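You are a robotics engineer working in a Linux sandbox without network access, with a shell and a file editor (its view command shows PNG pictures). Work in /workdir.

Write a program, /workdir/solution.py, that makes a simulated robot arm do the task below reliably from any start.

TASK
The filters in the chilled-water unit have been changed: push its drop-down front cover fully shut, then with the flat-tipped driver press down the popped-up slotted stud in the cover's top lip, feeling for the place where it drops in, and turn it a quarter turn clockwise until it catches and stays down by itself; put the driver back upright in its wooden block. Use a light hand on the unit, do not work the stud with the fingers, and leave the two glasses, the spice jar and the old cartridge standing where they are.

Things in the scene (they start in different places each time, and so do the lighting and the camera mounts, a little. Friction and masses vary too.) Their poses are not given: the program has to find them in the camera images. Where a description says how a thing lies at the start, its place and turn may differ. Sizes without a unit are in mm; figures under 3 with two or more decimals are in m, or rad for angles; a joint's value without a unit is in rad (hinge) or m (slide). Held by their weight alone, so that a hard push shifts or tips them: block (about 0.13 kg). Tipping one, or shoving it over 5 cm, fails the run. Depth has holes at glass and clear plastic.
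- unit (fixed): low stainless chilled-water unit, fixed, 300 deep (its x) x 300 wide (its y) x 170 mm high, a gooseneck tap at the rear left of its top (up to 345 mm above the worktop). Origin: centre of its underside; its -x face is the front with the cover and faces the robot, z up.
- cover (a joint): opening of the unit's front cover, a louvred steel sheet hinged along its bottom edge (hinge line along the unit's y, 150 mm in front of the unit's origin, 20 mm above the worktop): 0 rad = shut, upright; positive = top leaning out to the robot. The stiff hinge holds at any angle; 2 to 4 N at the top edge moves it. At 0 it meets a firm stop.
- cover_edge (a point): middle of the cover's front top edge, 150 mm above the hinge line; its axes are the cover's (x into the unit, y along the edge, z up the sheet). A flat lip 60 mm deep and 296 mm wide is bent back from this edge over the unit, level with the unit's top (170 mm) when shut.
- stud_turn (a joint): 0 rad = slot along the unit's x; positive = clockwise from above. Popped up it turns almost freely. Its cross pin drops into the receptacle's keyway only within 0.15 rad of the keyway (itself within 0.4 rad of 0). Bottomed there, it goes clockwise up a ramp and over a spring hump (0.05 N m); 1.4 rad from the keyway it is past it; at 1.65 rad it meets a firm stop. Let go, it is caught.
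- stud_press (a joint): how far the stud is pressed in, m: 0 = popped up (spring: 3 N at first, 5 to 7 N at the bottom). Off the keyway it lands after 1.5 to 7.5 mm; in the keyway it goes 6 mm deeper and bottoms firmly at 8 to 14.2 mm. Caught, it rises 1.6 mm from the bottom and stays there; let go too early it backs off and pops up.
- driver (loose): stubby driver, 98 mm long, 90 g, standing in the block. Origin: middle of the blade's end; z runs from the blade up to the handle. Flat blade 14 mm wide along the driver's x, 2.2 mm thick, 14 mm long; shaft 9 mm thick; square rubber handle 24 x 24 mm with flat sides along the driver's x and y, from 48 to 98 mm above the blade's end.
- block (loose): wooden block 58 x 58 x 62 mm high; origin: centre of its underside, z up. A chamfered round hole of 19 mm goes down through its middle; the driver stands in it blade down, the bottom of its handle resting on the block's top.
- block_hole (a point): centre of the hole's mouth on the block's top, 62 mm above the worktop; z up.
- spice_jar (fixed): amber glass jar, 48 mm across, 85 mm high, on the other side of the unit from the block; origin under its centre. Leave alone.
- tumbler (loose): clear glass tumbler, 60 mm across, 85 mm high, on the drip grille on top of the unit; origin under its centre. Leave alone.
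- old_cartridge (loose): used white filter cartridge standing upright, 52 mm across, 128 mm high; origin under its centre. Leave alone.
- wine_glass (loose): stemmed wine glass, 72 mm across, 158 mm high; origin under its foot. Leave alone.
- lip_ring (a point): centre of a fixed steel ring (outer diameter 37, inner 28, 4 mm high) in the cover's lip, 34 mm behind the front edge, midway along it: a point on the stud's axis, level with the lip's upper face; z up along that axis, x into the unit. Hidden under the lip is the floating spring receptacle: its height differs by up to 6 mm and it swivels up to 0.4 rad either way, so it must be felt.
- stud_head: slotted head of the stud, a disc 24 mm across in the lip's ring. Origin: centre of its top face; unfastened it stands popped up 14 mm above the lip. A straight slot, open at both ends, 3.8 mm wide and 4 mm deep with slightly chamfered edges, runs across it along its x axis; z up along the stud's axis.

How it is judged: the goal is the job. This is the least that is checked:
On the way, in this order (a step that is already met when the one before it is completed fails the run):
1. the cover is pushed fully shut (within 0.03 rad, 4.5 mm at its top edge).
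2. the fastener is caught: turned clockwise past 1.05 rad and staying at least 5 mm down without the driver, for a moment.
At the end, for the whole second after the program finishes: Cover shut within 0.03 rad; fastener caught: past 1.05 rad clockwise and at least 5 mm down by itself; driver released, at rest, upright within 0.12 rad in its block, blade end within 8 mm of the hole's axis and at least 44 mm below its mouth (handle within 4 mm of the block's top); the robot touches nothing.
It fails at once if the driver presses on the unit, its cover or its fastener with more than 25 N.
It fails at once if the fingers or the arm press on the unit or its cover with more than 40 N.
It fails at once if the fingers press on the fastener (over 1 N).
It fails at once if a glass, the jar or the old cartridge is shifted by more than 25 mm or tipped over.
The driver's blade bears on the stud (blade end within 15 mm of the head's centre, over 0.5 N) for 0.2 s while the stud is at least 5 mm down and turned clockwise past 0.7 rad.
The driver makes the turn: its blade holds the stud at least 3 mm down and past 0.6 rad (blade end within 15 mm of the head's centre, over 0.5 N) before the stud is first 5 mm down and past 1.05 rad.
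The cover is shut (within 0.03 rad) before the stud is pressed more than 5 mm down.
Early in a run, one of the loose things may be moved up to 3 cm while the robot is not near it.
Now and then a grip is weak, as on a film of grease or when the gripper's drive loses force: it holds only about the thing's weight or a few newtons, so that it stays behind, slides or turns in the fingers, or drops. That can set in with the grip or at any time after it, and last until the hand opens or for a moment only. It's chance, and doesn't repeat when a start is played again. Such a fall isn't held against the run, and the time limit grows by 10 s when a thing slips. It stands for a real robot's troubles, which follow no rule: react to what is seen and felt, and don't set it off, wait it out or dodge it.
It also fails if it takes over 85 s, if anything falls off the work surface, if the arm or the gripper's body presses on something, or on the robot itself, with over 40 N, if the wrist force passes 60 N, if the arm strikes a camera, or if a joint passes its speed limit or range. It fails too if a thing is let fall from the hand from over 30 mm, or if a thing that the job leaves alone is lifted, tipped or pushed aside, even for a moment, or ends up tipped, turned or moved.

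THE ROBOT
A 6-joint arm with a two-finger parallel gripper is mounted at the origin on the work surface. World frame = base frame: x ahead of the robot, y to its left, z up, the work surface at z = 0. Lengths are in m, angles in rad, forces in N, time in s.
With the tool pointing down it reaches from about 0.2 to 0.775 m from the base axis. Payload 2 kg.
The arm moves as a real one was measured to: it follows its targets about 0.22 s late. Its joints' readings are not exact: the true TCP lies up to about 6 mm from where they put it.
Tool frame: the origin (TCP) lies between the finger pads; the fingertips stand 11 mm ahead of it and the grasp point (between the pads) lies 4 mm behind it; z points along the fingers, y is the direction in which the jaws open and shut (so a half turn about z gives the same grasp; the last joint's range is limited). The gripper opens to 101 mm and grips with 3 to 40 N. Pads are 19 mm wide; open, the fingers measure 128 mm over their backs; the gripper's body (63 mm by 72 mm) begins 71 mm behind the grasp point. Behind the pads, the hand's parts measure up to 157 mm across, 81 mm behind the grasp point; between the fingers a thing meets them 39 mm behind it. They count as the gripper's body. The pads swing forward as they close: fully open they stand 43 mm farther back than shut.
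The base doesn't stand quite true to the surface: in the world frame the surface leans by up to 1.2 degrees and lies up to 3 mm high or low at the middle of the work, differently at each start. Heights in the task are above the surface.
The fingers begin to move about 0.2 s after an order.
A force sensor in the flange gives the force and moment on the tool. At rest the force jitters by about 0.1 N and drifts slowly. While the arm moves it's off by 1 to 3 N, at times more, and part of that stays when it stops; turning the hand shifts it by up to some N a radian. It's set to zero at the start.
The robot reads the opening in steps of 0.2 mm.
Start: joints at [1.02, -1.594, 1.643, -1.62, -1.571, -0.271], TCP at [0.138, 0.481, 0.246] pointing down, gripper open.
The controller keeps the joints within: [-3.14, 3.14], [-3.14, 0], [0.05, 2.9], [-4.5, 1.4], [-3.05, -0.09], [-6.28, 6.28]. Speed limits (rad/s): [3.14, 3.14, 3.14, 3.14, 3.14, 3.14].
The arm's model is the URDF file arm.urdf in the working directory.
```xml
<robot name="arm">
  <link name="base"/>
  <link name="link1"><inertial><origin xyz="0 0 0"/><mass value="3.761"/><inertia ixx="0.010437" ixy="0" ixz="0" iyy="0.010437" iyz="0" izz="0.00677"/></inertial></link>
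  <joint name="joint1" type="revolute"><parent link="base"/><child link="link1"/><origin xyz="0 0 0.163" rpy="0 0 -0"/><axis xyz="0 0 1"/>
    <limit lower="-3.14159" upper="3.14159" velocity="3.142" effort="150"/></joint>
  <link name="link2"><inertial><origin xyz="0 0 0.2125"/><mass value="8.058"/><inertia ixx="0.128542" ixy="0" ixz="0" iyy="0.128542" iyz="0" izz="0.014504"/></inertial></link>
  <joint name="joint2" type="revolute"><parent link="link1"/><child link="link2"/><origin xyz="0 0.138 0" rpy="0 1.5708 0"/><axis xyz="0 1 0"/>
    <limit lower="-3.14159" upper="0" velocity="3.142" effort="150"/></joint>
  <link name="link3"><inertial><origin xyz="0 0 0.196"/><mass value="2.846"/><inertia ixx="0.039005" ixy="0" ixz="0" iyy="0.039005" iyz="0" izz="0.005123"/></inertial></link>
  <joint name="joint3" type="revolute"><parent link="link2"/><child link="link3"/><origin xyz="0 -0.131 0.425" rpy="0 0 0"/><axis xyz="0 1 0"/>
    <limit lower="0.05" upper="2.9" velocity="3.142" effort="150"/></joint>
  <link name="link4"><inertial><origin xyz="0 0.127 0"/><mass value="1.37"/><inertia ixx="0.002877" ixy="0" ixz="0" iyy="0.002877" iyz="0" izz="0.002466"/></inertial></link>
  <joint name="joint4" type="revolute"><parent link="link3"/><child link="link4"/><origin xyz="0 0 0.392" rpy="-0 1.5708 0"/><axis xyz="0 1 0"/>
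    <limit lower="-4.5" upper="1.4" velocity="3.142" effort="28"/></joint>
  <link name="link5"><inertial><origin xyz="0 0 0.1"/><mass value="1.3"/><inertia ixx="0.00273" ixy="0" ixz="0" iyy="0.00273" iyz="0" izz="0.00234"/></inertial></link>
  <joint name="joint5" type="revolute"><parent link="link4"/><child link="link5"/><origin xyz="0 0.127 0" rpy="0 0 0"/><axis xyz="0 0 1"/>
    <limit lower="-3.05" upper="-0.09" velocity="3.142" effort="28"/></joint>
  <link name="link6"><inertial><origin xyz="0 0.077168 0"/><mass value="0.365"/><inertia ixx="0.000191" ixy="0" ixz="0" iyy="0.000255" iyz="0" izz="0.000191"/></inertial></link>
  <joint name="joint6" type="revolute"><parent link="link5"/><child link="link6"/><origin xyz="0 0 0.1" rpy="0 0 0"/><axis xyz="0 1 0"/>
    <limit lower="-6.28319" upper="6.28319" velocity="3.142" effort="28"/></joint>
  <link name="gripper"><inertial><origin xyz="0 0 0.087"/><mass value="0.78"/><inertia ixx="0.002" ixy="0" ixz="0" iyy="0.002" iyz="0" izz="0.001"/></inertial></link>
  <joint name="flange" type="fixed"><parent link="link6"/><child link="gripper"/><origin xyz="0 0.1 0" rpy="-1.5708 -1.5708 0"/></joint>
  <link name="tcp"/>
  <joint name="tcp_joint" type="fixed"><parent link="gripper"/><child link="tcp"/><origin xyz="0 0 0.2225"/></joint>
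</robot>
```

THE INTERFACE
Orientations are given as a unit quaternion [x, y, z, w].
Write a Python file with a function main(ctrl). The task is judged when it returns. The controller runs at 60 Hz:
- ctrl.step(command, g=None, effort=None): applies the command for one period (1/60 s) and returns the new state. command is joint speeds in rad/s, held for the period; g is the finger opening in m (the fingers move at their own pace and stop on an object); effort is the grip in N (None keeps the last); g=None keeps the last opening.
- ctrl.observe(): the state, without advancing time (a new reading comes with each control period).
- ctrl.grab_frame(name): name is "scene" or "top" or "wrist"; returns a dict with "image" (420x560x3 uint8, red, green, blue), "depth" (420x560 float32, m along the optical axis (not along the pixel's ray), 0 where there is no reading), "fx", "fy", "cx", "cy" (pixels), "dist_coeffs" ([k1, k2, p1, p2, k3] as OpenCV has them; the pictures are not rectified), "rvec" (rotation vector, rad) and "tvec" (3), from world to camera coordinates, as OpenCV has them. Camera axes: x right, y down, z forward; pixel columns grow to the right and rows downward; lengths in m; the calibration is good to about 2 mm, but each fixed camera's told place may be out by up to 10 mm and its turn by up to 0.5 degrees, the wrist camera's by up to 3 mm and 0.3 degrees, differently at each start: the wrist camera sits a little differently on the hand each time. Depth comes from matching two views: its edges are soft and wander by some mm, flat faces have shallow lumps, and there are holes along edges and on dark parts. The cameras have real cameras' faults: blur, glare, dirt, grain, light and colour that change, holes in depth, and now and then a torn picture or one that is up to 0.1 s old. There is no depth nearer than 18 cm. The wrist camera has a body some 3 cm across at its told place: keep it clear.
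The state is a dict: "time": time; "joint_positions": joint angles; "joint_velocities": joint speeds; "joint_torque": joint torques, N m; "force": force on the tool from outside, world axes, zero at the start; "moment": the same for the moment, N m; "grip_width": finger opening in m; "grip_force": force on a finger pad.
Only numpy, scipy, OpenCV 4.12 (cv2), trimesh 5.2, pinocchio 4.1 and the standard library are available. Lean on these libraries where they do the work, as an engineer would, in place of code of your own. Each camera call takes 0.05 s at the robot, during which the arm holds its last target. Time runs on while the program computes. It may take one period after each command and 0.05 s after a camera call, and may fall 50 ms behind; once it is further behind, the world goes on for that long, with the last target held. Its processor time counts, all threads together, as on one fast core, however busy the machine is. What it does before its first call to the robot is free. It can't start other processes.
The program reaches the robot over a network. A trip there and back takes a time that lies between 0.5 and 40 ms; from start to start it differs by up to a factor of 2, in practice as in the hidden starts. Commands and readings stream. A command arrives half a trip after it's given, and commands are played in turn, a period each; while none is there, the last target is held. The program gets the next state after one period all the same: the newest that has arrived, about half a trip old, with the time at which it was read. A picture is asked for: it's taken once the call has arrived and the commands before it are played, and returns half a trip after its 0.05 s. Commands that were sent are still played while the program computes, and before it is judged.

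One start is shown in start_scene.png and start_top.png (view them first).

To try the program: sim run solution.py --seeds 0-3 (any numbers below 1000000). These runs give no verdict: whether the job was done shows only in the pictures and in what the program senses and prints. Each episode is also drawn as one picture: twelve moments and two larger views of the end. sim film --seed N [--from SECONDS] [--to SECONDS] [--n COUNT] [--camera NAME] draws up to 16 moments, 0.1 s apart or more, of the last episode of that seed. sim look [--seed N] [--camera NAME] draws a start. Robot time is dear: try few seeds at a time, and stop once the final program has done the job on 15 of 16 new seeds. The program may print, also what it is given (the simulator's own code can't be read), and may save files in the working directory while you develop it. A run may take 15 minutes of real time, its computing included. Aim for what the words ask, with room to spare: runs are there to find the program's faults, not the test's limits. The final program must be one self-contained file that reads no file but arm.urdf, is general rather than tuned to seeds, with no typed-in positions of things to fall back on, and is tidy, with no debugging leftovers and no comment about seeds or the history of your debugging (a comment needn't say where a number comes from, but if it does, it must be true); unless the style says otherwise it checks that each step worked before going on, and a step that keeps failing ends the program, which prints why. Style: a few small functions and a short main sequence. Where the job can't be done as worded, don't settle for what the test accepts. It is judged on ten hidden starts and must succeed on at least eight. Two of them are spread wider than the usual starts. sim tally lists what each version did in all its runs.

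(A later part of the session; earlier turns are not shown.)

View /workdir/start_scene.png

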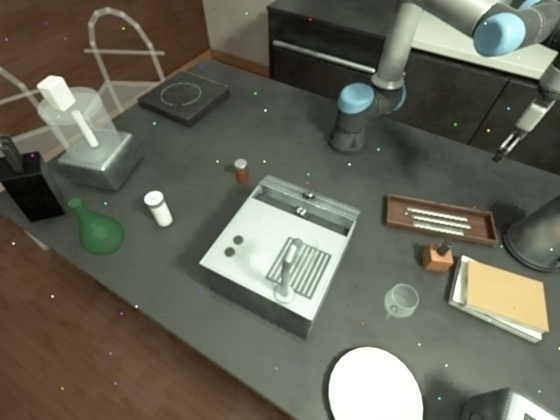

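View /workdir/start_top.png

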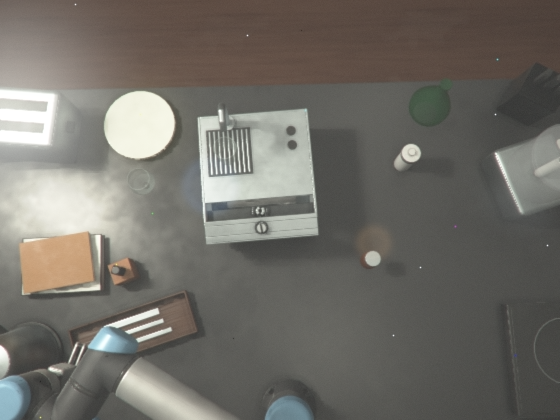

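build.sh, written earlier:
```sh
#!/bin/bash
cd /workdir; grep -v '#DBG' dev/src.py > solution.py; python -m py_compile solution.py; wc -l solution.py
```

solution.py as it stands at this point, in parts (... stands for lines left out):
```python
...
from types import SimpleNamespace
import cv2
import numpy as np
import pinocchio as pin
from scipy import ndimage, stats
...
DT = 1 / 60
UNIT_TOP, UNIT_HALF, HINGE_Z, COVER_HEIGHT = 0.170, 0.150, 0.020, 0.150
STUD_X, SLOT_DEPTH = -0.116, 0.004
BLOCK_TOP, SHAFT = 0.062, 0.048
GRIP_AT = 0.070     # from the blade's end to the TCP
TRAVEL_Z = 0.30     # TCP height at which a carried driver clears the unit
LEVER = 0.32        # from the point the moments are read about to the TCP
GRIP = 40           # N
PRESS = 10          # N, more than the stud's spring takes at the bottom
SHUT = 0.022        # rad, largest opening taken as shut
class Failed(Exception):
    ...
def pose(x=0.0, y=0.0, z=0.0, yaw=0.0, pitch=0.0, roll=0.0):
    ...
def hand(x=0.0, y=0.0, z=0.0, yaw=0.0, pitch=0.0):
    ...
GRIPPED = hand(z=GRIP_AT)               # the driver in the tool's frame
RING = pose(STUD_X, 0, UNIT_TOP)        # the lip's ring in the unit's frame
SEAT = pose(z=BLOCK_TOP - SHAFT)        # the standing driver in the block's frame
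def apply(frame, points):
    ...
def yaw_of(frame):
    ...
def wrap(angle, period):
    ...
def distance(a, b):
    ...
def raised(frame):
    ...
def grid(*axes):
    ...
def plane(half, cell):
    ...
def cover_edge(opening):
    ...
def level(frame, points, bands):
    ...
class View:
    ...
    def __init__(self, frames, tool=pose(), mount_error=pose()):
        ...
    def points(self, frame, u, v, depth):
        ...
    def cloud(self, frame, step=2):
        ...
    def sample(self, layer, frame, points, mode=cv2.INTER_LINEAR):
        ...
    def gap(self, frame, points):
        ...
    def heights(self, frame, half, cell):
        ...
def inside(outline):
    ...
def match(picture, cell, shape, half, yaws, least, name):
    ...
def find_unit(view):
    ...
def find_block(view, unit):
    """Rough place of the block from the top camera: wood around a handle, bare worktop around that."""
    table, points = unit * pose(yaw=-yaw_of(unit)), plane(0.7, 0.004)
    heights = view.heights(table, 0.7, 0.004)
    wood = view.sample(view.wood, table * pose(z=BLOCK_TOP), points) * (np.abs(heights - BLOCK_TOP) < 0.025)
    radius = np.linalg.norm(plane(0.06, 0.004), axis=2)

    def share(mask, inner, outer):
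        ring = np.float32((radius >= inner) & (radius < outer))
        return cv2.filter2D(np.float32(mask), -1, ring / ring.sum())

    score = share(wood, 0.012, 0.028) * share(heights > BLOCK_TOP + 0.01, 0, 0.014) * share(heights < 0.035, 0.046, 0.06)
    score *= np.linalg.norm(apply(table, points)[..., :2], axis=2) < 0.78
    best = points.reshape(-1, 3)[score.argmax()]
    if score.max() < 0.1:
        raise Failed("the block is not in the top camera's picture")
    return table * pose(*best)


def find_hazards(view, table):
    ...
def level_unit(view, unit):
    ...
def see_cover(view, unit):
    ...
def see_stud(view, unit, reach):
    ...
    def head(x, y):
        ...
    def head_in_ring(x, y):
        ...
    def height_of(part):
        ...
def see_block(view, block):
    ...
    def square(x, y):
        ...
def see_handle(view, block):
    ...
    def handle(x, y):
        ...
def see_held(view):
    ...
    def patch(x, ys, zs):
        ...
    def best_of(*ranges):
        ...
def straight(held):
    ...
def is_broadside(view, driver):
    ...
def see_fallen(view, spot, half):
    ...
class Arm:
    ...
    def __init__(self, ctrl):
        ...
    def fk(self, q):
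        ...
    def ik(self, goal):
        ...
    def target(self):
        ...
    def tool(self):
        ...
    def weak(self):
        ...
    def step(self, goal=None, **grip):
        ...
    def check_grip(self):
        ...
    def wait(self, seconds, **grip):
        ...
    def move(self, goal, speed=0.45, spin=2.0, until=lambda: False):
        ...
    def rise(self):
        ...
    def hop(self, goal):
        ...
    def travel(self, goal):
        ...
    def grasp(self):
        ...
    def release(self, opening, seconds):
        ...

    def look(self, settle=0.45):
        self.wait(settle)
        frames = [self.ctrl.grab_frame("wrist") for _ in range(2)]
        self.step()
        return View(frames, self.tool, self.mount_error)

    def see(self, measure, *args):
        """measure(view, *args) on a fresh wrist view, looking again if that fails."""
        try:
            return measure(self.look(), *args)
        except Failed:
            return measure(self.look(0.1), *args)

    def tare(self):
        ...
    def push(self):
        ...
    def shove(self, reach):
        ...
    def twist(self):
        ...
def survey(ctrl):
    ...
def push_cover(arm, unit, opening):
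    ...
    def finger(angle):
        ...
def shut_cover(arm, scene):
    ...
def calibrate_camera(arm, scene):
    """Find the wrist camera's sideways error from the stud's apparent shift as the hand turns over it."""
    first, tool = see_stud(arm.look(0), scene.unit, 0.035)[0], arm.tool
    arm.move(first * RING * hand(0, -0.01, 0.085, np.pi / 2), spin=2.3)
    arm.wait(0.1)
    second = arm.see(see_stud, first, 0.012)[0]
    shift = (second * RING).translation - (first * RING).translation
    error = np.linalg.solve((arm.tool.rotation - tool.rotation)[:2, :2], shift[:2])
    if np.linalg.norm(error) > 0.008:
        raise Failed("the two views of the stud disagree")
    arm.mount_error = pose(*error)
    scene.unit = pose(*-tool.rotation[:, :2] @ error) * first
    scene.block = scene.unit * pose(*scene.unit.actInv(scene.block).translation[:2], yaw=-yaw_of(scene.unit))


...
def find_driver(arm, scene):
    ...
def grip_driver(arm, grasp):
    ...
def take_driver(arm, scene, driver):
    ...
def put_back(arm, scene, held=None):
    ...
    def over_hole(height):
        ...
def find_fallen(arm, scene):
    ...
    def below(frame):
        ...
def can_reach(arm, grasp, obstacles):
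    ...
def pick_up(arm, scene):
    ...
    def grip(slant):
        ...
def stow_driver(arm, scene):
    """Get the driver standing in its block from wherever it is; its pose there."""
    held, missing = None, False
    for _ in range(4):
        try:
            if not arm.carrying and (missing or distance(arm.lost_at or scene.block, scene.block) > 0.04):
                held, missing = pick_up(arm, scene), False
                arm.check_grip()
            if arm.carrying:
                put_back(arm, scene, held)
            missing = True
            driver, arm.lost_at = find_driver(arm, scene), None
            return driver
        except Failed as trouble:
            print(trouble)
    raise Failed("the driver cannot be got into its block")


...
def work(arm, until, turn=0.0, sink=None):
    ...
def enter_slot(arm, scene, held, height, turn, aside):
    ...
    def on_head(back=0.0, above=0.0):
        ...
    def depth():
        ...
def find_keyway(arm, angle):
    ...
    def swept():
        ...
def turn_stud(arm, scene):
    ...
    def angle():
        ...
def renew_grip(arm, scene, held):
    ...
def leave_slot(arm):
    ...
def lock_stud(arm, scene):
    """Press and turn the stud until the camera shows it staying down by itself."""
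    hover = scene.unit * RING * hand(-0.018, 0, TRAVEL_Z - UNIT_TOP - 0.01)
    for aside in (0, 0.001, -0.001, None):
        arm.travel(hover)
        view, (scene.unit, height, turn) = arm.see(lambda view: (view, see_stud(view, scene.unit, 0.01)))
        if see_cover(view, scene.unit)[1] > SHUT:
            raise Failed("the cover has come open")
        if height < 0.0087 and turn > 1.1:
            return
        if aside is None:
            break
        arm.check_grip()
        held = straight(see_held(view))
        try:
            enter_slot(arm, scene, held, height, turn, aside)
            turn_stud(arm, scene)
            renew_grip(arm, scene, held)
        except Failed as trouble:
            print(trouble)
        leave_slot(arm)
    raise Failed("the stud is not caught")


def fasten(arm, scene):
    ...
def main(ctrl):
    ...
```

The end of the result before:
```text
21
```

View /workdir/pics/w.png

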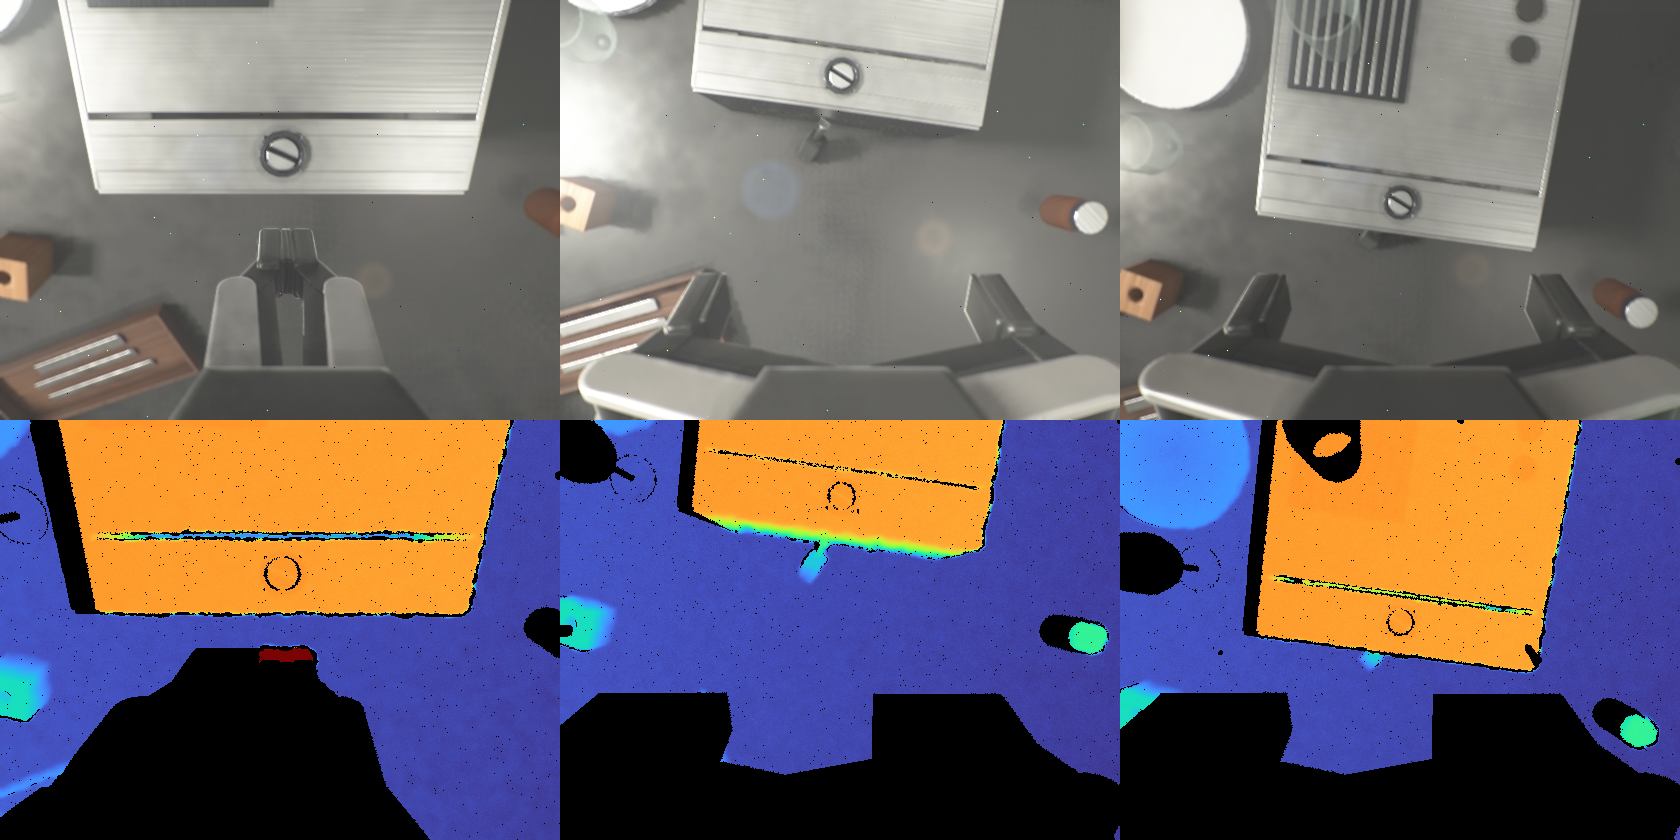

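```bash
cd /workdir; python - <<'E'
s=open('dev/src.py').read()
def R(a,b):
    global s
    assert s.count(a)==1,(s.count(a),a)
    s=s.replace(a,b)
R('''                held, missing = pick_up(arm, scene), False
''','''                missing = False
                held = pick_up(arm, scene)
''')
R("plane(0.7, 0.004)","plane(0.8, 0.004)"); R("view.heights(table, 0.7, 0.004)","view.heights(table, 0.8, 0.004)")
R('''        view, (scene.unit, height, turn) = arm.see(lambda view: (view, see_stud(view, scene.unit, 0.01)))
        if see_cover(view, scene.unit)[1] > SHUT:
''','''        view, (scene.unit, height, turn), (_, opening) = arm.see(
            lambda view: (view, see_stud(view, scene.unit, 0.01), see_cover(view, scene.unit)))
        if opening > SHUT:
''')
R('''    first, tool = see_stud(arm.look(0), scene.unit, 0.035)[0], arm.tool
''','''    first, tool = arm.see(see_stud, scene.unit, 0.035, settle=0)[0], arm.tool
''')
R('''    arm.wait(0.1)
    second = arm.see(see_stud, first, 0.012)[0]''','''    second = arm.see(see_stud, first, 0.012, settle=0.55)[0]''')
R("def see(self, measure, *args):","def see(self, measure, *args, settle=0.45):")
R("return measure(self.look(), *args)","return measure(self.look(settle), *args)")
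open('dev/src.py','w').write(s)
E
dev/build.sh; sed -n '330,820p' solution.py; awk 'length>120' solution.py
```

```text
815 solution.py
            continue
        top = pose(*points[part].mean(0)[:2], np.median(heights[part]), np.arctan2(axes[1, 1], axes[0, 1]))
        p = apply(top.inverse(), points)
        shaft = (np.abs(p[..., 1]) < 0.004) & (np.abs(np.abs(p[..., 0]) - 0.047) < 0.012) & (np.abs(ridges - 0.016) < 0.01)
        if shaft.sum() < 10:
            continue
        face = view.cloud(spot * top, 1)
        face = level(pose(), face[(np.abs(face[:, :2]) < [0.018, 0.007]).all(1)], (0.008, 0.002))
        driver = spot * top * face * pose(yaw=np.pi * (p[shaft][:, 0].mean() > 0))
        return driver * pose(-SHAFT - 0.025, 0, -0.012, pitch=np.pi / 2)
    raise Failed("the fallen driver is not in sight")


# ---------------------------------------------------------------- the arm

class Arm:
    """Cartesian moves, wrist pictures and contact loads."""

    def __init__(self, ctrl):
        self.model = pin.buildModelFromUrdf("arm.urdf")
        self.data, self.tcp = self.model.createData(), self.model.getFrameId("tcp")
        self.ctrl, self.state = ctrl, ctrl.observe()
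        self.q = np.array(self.state["joint_positions"])
        self.wrenches, self.zero = [], np.zeros(6)
        self.mount_error = pose()
        self.carrying, self.lost_at = False, None

    def fk(self, q):
        pin.framesForwardKinematics(self.model, self.data, np.asarray(q))
        return self.data.oMf[self.tcp].copy()

    def ik(self, goal):
        """Joints for a pose, near the present ones; None if it is out of reach."""
        q = self.q
        for _ in range(40):
            error = pin.log6(self.fk(q).actInv(goal)).vector
            if np.abs(error).max() < 1e-6:
                return q if 0.3 < q[2] < 2.8 and -2.9 < q[4] < -0.25 else None
            change = np.linalg.solve(pin.computeFrameJacobian(self.model, self.data, q, self.tcp), error)
            q = q + change / max(1, np.abs(change).max() / 0.3)
        return None

    @property
    def target(self):
        return self.fk(self.q)

    @property
    def tool(self):
        return self.fk(self.state["joint_positions"])

    @property
    def weak(self):
        return self.state["grip_force"] < 0.85 * GRIP

    def step(self, goal=None, **grip):
        q = self.q if goal is None else self.ik(goal)
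        if q is None:
            raise Failed("a pose is out of reach")
        change = (q - self.q) / max(1, np.abs(q - self.q).max() / (2.6 * DT))
        self.q, self.state = self.q + change, self.ctrl.step(change / DT, **grip)
        self.wrenches.append(np.r_[self.state["force"], self.state["moment"]])
        if self.carrying and self.state["grip_width"] < 0.016:
            self.carrying, self.lost_at = False, self.tool

    def check_grip(self):
        if not self.carrying:
            raise Failed("the driver slipped out of the fingers")

    def wait(self, seconds, **grip):
        for _ in range(round(seconds / DT)):
            self.step(**grip)

    def move(self, goal, speed=0.45, spin=2.0, until=lambda: False):
        """Straight, eased move; stops early, returning True, once until() holds."""
        start = self.target
        shift, turn = goal.translation - start.translation, pin.log3(start.rotation.T @ goal.rotation)
        seconds = 0.2 + 1.4 * max(np.linalg.norm(shift) / speed, np.linalg.norm(turn) / spin)
        for s in np.linspace(0, 1, round(seconds / DT) + 1)[1:]:
            s = s * s * (3 - 2 * s)
            self.step(pin.SE3(start.rotation @ pin.exp3(s * turn), start.translation + s * shift))
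            if until():
                return True
        return False

    def rise(self):
        if self.target.translation[2] < TRAVEL_Z - 0.025:
            self.move(raised(self.target))

    def hop(self, goal):
        """Move to a pose over the top of things."""
        self.rise()
        if goal.translation[2] < TRAVEL_Z - 0.025:
            self.move(raised(goal))
        self.move(goal)

    def travel(self, goal):
        (self.hop if distance(self.target, goal) > 0.08 else self.move)(goal)

    def grasp(self):
        self.wait(0.7, g=0.0, effort=GRIP)
        self.carrying, self.lost_at = True, None

    def release(self, opening, seconds):
        self.carrying = False
        self.wait(seconds, g=opening)

    def look(self, settle=0.45):
        self.wait(settle)
        frames = [self.ctrl.grab_frame("wrist") for _ in range(2)]
        self.step()
        return View(frames, self.tool, self.mount_error)

    def see(self, measure, *args, settle=0.45):
        """measure(view, *args) on a fresh wrist view, looking again if that fails."""
        try:
            return measure(self.look(settle), *args)
        except Failed:
            return measure(self.look(0.1), *args)

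    def tare(self):
        self.wait(0.35)
        self.zero = np.mean(self.wrenches[-8:], 0)

    def push(self):
        """Downward force that the hand puts on things."""
        return np.mean(self.wrenches[-3:], 0)[2] - self.zero[2]

    def shove(self, reach):
        """Force along the tool's x and y at reach beyond the TCP, from the moments, which are steadier."""
        moment = (self.zero - np.mean(self.wrenches[-3:], 0))[3:] @ self.tool.rotation
        return np.array([moment[1], -moment[0]]) / (LEVER + reach)

    def twist(self):
        """Rise in clockwise torque over the last half second, which leaves out the sensor's drift."""
        return np.mean(self.wrenches[-4:], 0)[5] - np.mean(self.wrenches[-34:-26], 0)[5]


# ---------------------------------------------------------------- the cover

def survey(ctrl):
    view = View([ctrl.grab_frame("top") for _ in range(3)])
    unit = find_unit(view)
    return SimpleNamespace(unit=unit, block=find_block(view, unit), top_view=view, crosswise=False)


def push_cover(arm, unit, opening):
    """Push the cover's edge along its arc with the side of the shut fingers; True if it met its stop."""
    def finger(angle):
        # The fingers rise a little faster than the edge, so that their friction helps to lift it.
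        return unit * hand(*cover_edge(angle) + [-0.0095, -0.065, -0.006 - 0.02 * max(angle, 0)])

    angle = max(opening, 0) + 0.1
    arm.move(finger(angle) * pose(z=-0.07))
    arm.move(finger(angle), 0.25)
    arm.tare()
    while angle > -0.08 and arm.shove(0)[0] < (6.5 if angle < 0.08 else 18):
        angle -= np.clip(2.5 * (angle - 0.02), 0.03, 0.35) * DT
        arm.step(finger(angle))
    arm.move(arm.target * pose(x=-0.012))
    arm.move(arm.target * pose(z=-0.06))
    return -0.08 < angle < 0.08


def shut_cover(arm, scene):
    arm.step(g=0.0, effort=20)
    arm.travel(scene.unit * hand(-0.22, 0, 0.28))
    scene.unit, opening = arm.see(see_cover, scene.unit)
    for _ in range(3):
        stopped = push_cover(arm, scene.unit, opening)
        arm.move(scene.unit * RING * hand(-0.01, 0, 0.085))
        scene.unit, opening = arm.see(lambda view: see_cover(view, level_unit(view, scene.unit)))
        if stopped and opening < SHUT:
            return
    raise Failed("the cover does not shut")


def calibrate_camera(arm, scene):
    """Find the wrist camera's sideways error from the stud's apparent shift as the hand turns over it."""
    first, tool = arm.see(see_stud, scene.unit, 0.035, settle=0)[0], arm.tool
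    arm.move(first * RING * hand(0, -0.01, 0.085, np.pi / 2), spin=2.3)
    second = arm.see(see_stud, first, 0.012, settle=0.55)[0]
    shift = (second * RING).translation - (first * RING).translation
    error = np.linalg.solve((arm.tool.rotation - tool.rotation)[:2, :2], shift[:2])
    if np.linalg.norm(error) > 0.008:
        raise Failed("the two views of the stud disagree")
    arm.mount_error = pose(*error)
    scene.unit = pose(*-tool.rotation[:, :2] @ error) * first
    scene.block = scene.unit * pose(*scene.unit.actInv(scene.block).translation[:2], yaw=-yaw_of(scene.unit))


# ---------------------------------------------------------------- the driver

def find_driver(arm, scene):
    """Look straight down on the block; the pose of the driver standing in it."""
    arm.step(g=0.055)
    for _ in range(3):
        guess = scene.block
        arm.travel(guess * hand(-0.041, -0.006, 0.16, pitch=-0.3))
        view, scene.block = arm.see(lambda view: (view, see_block(view, guess)))
        if distance(guess, scene.block) < 0.016:
            return see_handle(view, scene.block)
    raise Failed("the block's place is unclear")


def grip_driver(arm, grasp):
    """Close on the driver and lift it a little; if the pads' force sags, set it down and close again."""
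    for tries_left in (2, 1, 0):
        arm.move(grasp, 0.15)
        arm.wait(0.2)
        arm.grasp()
        arm.move(pose(z=0.012) * grasp, 0.08)
        arm.tare()
        arm.check_grip()
        if not (arm.weak and tries_left):
            return
        print("the grip on the driver is slack")
        arm.move(grasp, 0.015, until=lambda: arm.push() > 2.5)
        arm.release(0.045, 0.5)


def take_driver(arm, scene, driver):
    """Draw the driver from the block, held straight, with its blade edge-on to the camera."""
    grasp = driver * pose(yaw=scene.crosswise * np.pi / 2) * GRIPPED.inverse()
    arm.move(grasp * pose(z=-0.05))
    grip_driver(arm, grasp)
    arm.move(grasp * pose(z=-0.09), 0.2)
    view, held = arm.see(lambda view: (view, see_held(view)))
    scene.crosswise = is_broadside(view, view.tool * held)
    if scene.crosswise:
        raise Failed("the blade lies across the fingers")
    straight(held)


def put_back(arm, scene, held=None):
    """Feel the blade into the block's hole, lower the driver until its handle rests, and let go."""
    def over_hole(height):
        return scene.block * SEAT * pose(ahead, 0, height) * held.inverse()

    arm.travel(scene.block * hand(-0.02, 0, 0.2))
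    arm.check_grip()
    scene.block, held = arm.see(lambda view: (see_block(view, scene.block), held or see_held(view)))
    for ahead in (0, -0.005, 0.005, -0.01, 0.01):
        arm.move(over_hole(SHAFT + 0.005), 0.15)
        arm.tare()
        if not arm.move(over_hole(SHAFT - 0.008), 0.014, until=lambda: arm.push() > 3):
            break
        arm.move(over_hole(SHAFT + 0.005))
    else:
        raise Failed("the blade does not go into the block's hole")
    arm.move(over_hole(0.007), 0.07, until=lambda: arm.push() > 6)
    arm.move(over_hole(-0.004), 0.007, until=lambda: arm.push() > 2)
    if over_hole(0.02).translation[2] < arm.tool.translation[2]:
        arm.move(over_hole(SHAFT + 0.04), 0.2)
        raise Failed("the driver sticks in the block's hole")
    arm.move(pose(z=0.0004) * arm.tool)
    arm.release(0.055, 0.55)
    arm.move(arm.target * pose(z=-0.06), 0.25)


def find_fallen(arm, scene):
    """Search around where the driver was lost; its pose, and the points of what stands around it."""
    def below(frame):
        return scene.block * pose(*scene.block.actInv(frame).translation[:2])

    arm.step(g=0.1)
    arm.rise()
    spot, obstacles = below(arm.lost_at or scene.block), [find_hazards(scene.top_view, scene.block)]
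    for back in (0.13, 0.0, 0.24):
        arm.move(spot * hand(-back, 0, 0.38, pitch=-0.3))
        view = arm.look()
        points = view.cloud(pose())
        obstacles.append(points[points[:, 2] < 0.3])
        try:
            middle = see_fallen(view, spot, 0.35) * pose(z=0.05)
        except Failed:
            continue
        height = scene.block.actInv(middle).translation[2]
        arm.move(below(middle) * hand(-0.04, 0, height + 0.19, pitch=-0.3))
        view, driver = arm.see(lambda view: (view, see_fallen(view, below(middle), 0.12)))
        scene.crosswise = is_broadside(view, driver)
        return driver, np.vstack(obstacles)
    raise Failed("the fallen driver is not in sight")


def can_reach(arm, grasp, obstacles):
    """Whether the arm gets to a grasp with its fingers, body and camera clear of the points."""
    x, y, z = apply(grasp.inverse(), obstacles).T
    fingers = (z < 0.008) & (np.abs(x) < 0.01) & (np.abs(np.abs(y) - 0.03) < 0.012 - 0.4 * np.minimum(z, 0))
    body = (z < -0.06) & (np.abs(x) < 0.045) & (np.abs(y) < 0.085)
    camera = (z < -0.135) & (np.abs(x - 0.07) < 0.05) & (np.abs(y) < 0.04)
    blocked = np.sum((fingers & (z > -0.06) | body | camera) & (z > -0.33)) > 10
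    cramped = distance(grasp * pose(z=-LEVER - 0.05), pose()) < 0.26
    return not blocked and not cramped and arm.ik(raised(grasp * pose(z=-0.05))) is not None


def pick_up(arm, scene):
    """Grasp the fallen driver aslant from its handle's end, so that the hand can stand it up.

    Where there is no room for that, it is first laid crosswise in front of the unit.
    Returns its pose in the tool's frame.
    """
    def grip(slant):
        return hand(-0.006, 0, GRIP_AT + 0.003, pitch=slant - np.pi / 2)

    driver, obstacles = find_fallen(arm, scene)
    slant = next((s for s in (0.7, 0.5, 0, -0.4, -0.7) if can_reach(arm, driver * grip(s), obstacles)), None)
    if slant is None:
        raise Failed("the fallen driver lies where the hand cannot get at it")
    arm.step(g=0.05)
    arm.hop(driver * grip(slant) * pose(z=-0.05))
    grip_driver(arm, driver * grip(slant))
    if slant <= 0:
        side = np.copysign(np.pi / 2, scene.unit.actInv(driver).rotation[1, 2])
        driver = scene.unit * pose(-0.27, 0, 0.012, side) * pose(-GRIP_AT, pitch=np.pi / 2)
        arm.hop(pose(z=0.007) * driver * grip(slant))
        arm.check_grip()
        arm.release(0.05, 0.7)
        slant = 0.7
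        grip_driver(arm, driver * grip(slant))
    arm.rise()
    return grip(slant).inverse()


def stow_driver(arm, scene):
    """Get the driver standing in its block from wherever it is; its pose there."""
    held, missing = None, False
    for _ in range(4):
        try:
            if not arm.carrying and (missing or distance(arm.lost_at or scene.block, scene.block) > 0.04):
                missing = False
                held = pick_up(arm, scene)
                arm.check_grip()
            if arm.carrying:
                put_back(arm, scene, held)
            missing = True
            driver, arm.lost_at = find_driver(arm, scene), None
            return driver
        except Failed as trouble:
            print(trouble)
    raise Failed("the driver cannot be got into its block")


# ---------------------------------------------------------------- the stud

def work(arm, until, turn=0.0, sink=None):
    """Turn the blade clockwise, yielding sideways, until() holds.

    It sinks at the given speed. Without one it presses with PRESS and turns only while the stud
    bears that force, so it pauses and follows wherever the stud gives way.
    """
    start = arm.tool
    for _ in range(round(18 / DT)):
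        if until():
            return
        arm.check_grip()
        if start.actInv(arm.tool).translation[2] > 0.032:
            break
        shove, spare = arm.shove(GRIP_AT), PRESS - arm.push()
        give = -0.0005 * (shove - np.clip(shove, -0.2, 0.2))
        if sink is None:
            rates = min(0.00046 * spare, 0.003), turn * np.clip((2 - spare) / 1.2, 0, 1)
        else:
            rates = sink, turn
        arm.step(arm.target * pose(*np.r_[give, rates] * DT))
    raise Failed("the stud does not move as it should")


def enter_slot(arm, scene, held, height, turn, aside):
    """Line the blade up with the slot from close by and lower it until it bears on the slot's floor."""
    def on_head(back=0.0, above=0.0):
        return scene.unit * RING * pose(z=height, yaw=-turn) * pose(-back, aside, above) * held.inverse()

    def depth():
        return on_head().actInv(arm.tool).translation[2]

    arm.move(on_head(0.02, 0.014), 0.25)
    scene.unit, height, turn = arm.see(see_stud, scene.unit, 0.006)
    arm.move(on_head(above=0.003), 0.1)
    arm.tare()
    for _ in range(3):
        work(arm, lambda: arm.push() > 1.7 or depth() > SLOT_DEPTH + 0.005, sink=0.004)
        if depth() > 0.45 * SLOT_DEPTH:
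            return
        # Met early: on the slot's chamfer, yielding sideways takes the force off.
        end = arm.state["time"] + 0.8
        work(arm, lambda: arm.state["time"] > end, sink=0)
        if arm.push() > 1.7:
            break
    raise Failed("the blade missed the slot")


def find_keyway(arm, angle):
    """Sweep the pressed stud across the keyway's range; the blade's angle where it dropped in."""
    def swept():
        trace.append((angle(), start.actInv(arm.tool).translation[2]))
        return angle() > 0.5 or arm.twist() > 0.09

    work(arm, lambda: angle() < -0.62 or arm.twist() < -0.07, turn=-0.6, sink=0)
    work(arm, lambda: arm.push() > PRESS - 1)
    start, trace = arm.tool, []
    work(arm, swept, turn=0.35)
    angles, depths = np.transpose(trace)
    if depths[-1] < 0.005:
        raise Failed("the stud did not drop into its keyway")
    return angles[np.argmax(depths > depths[-1] - 0.003)]


def turn_stud(arm, scene):
    """Find the keyway, then turn the bottomed stud over the hump and gently up to its stop."""
    def angle():
        return -yaw_of(scene.unit.actInv(arm.tool))

    key = find_keyway(arm, angle)
    # The blade's play in the slot puts the hump's end near key + 1.65 and the stop near key + 1.9.
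    work(arm, lambda: angle() > key + 1.55 or arm.twist() > 0.13, turn=0.6)
    work(arm, lambda: angle() > key + 2.0 or arm.twist() > (0.04 if angle() > key + 1.7 else 0.11), turn=0.2)
    arm.move(arm.tool * pose(yaw=-0.1))
    arm.wait(0.2)


def renew_grip(arm, scene, held):
    """If the grip is slack or the driver has slid up in it, take it anew while it stands in the slot."""
    deeper_than_stud_goes = (scene.unit * RING).actInv(arm.tool * held).translation[2] < -SLOT_DEPTH - 0.003
    if arm.carrying and (arm.weak or deeper_than_stud_goes):
        print("renewing the grip on the driver")
        arm.release(0.032, 0.3)
        arm.move(arm.target * pose(z=-0.008))
        arm.grasp()


def leave_slot(arm):
    """Lift the blade out, easing any twist that wedges it."""
    for _ in range(round(0.7 / DT)):
        arm.step(arm.target * pose(z=-0.012 * DT, yaw=-0.5 * DT * (arm.push() < -4)))
    arm.move(arm.target * pose(z=-0.03), 0.2)


def lock_stud(arm, scene):
    """Press and turn the stud until the camera shows it staying down by itself."""
    hover = scene.unit * RING * hand(-0.018, 0, TRAVEL_Z - UNIT_TOP - 0.01)
    for aside in (0, 0.001, -0.001, None):
        arm.travel(hover)
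        view, (scene.unit, height, turn), (_, opening) = arm.see(
            lambda view: (view, see_stud(view, scene.unit, 0.01), see_cover(view, scene.unit)))
        if opening > SHUT:
            raise Failed("the cover has come open")
        if height < 0.0087 and turn > 1.1:
            return
        if aside is None:
            break
        arm.check_grip()
        held = straight(see_held(view))
        try:
            enter_slot(arm, scene, held, height, turn, aside)
            turn_stud(arm, scene)
            renew_grip(arm, scene, held)
        except Failed as trouble:
            print(trouble)
        leave_slot(arm)
    raise Failed("the stud is not caught")


def fasten(arm, scene):
    """Lock the stud with the driver, taking the driver afresh from its block after any trouble."""
    for _ in range(4):
        driver = stow_driver(arm, scene)
        try:
            take_driver(arm, scene, driver)
            lock_stud(arm, scene)
            return True
        except Failed as trouble:
            print(trouble)
    return False


def main(ctrl):
    arm = Arm(ctrl)
    try:
        scene = survey(ctrl)
        shut_cover(arm, scene)
        calibrate_camera(arm, scene)
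        locked = fasten(arm, scene)
        stow_driver(arm, scene)
        print("Done: cover shut, stud caught, driver in its block." if locked else "Gave up on the stud.")
    except Failed as trouble:
        print("Stopped:", trouble)
    score = share(wood, 0.012, 0.028) * share(heights > BLOCK_TOP + 0.01, 0, 0.014) * share(heights < 0.035, 0.046, 0.06)
        shaft = (np.abs(p[..., 1]) < 0.004) & (np.abs(np.abs(p[..., 0]) - 0.047) < 0.012) & (np.abs(ridges - 0.016) < 0.01)
```

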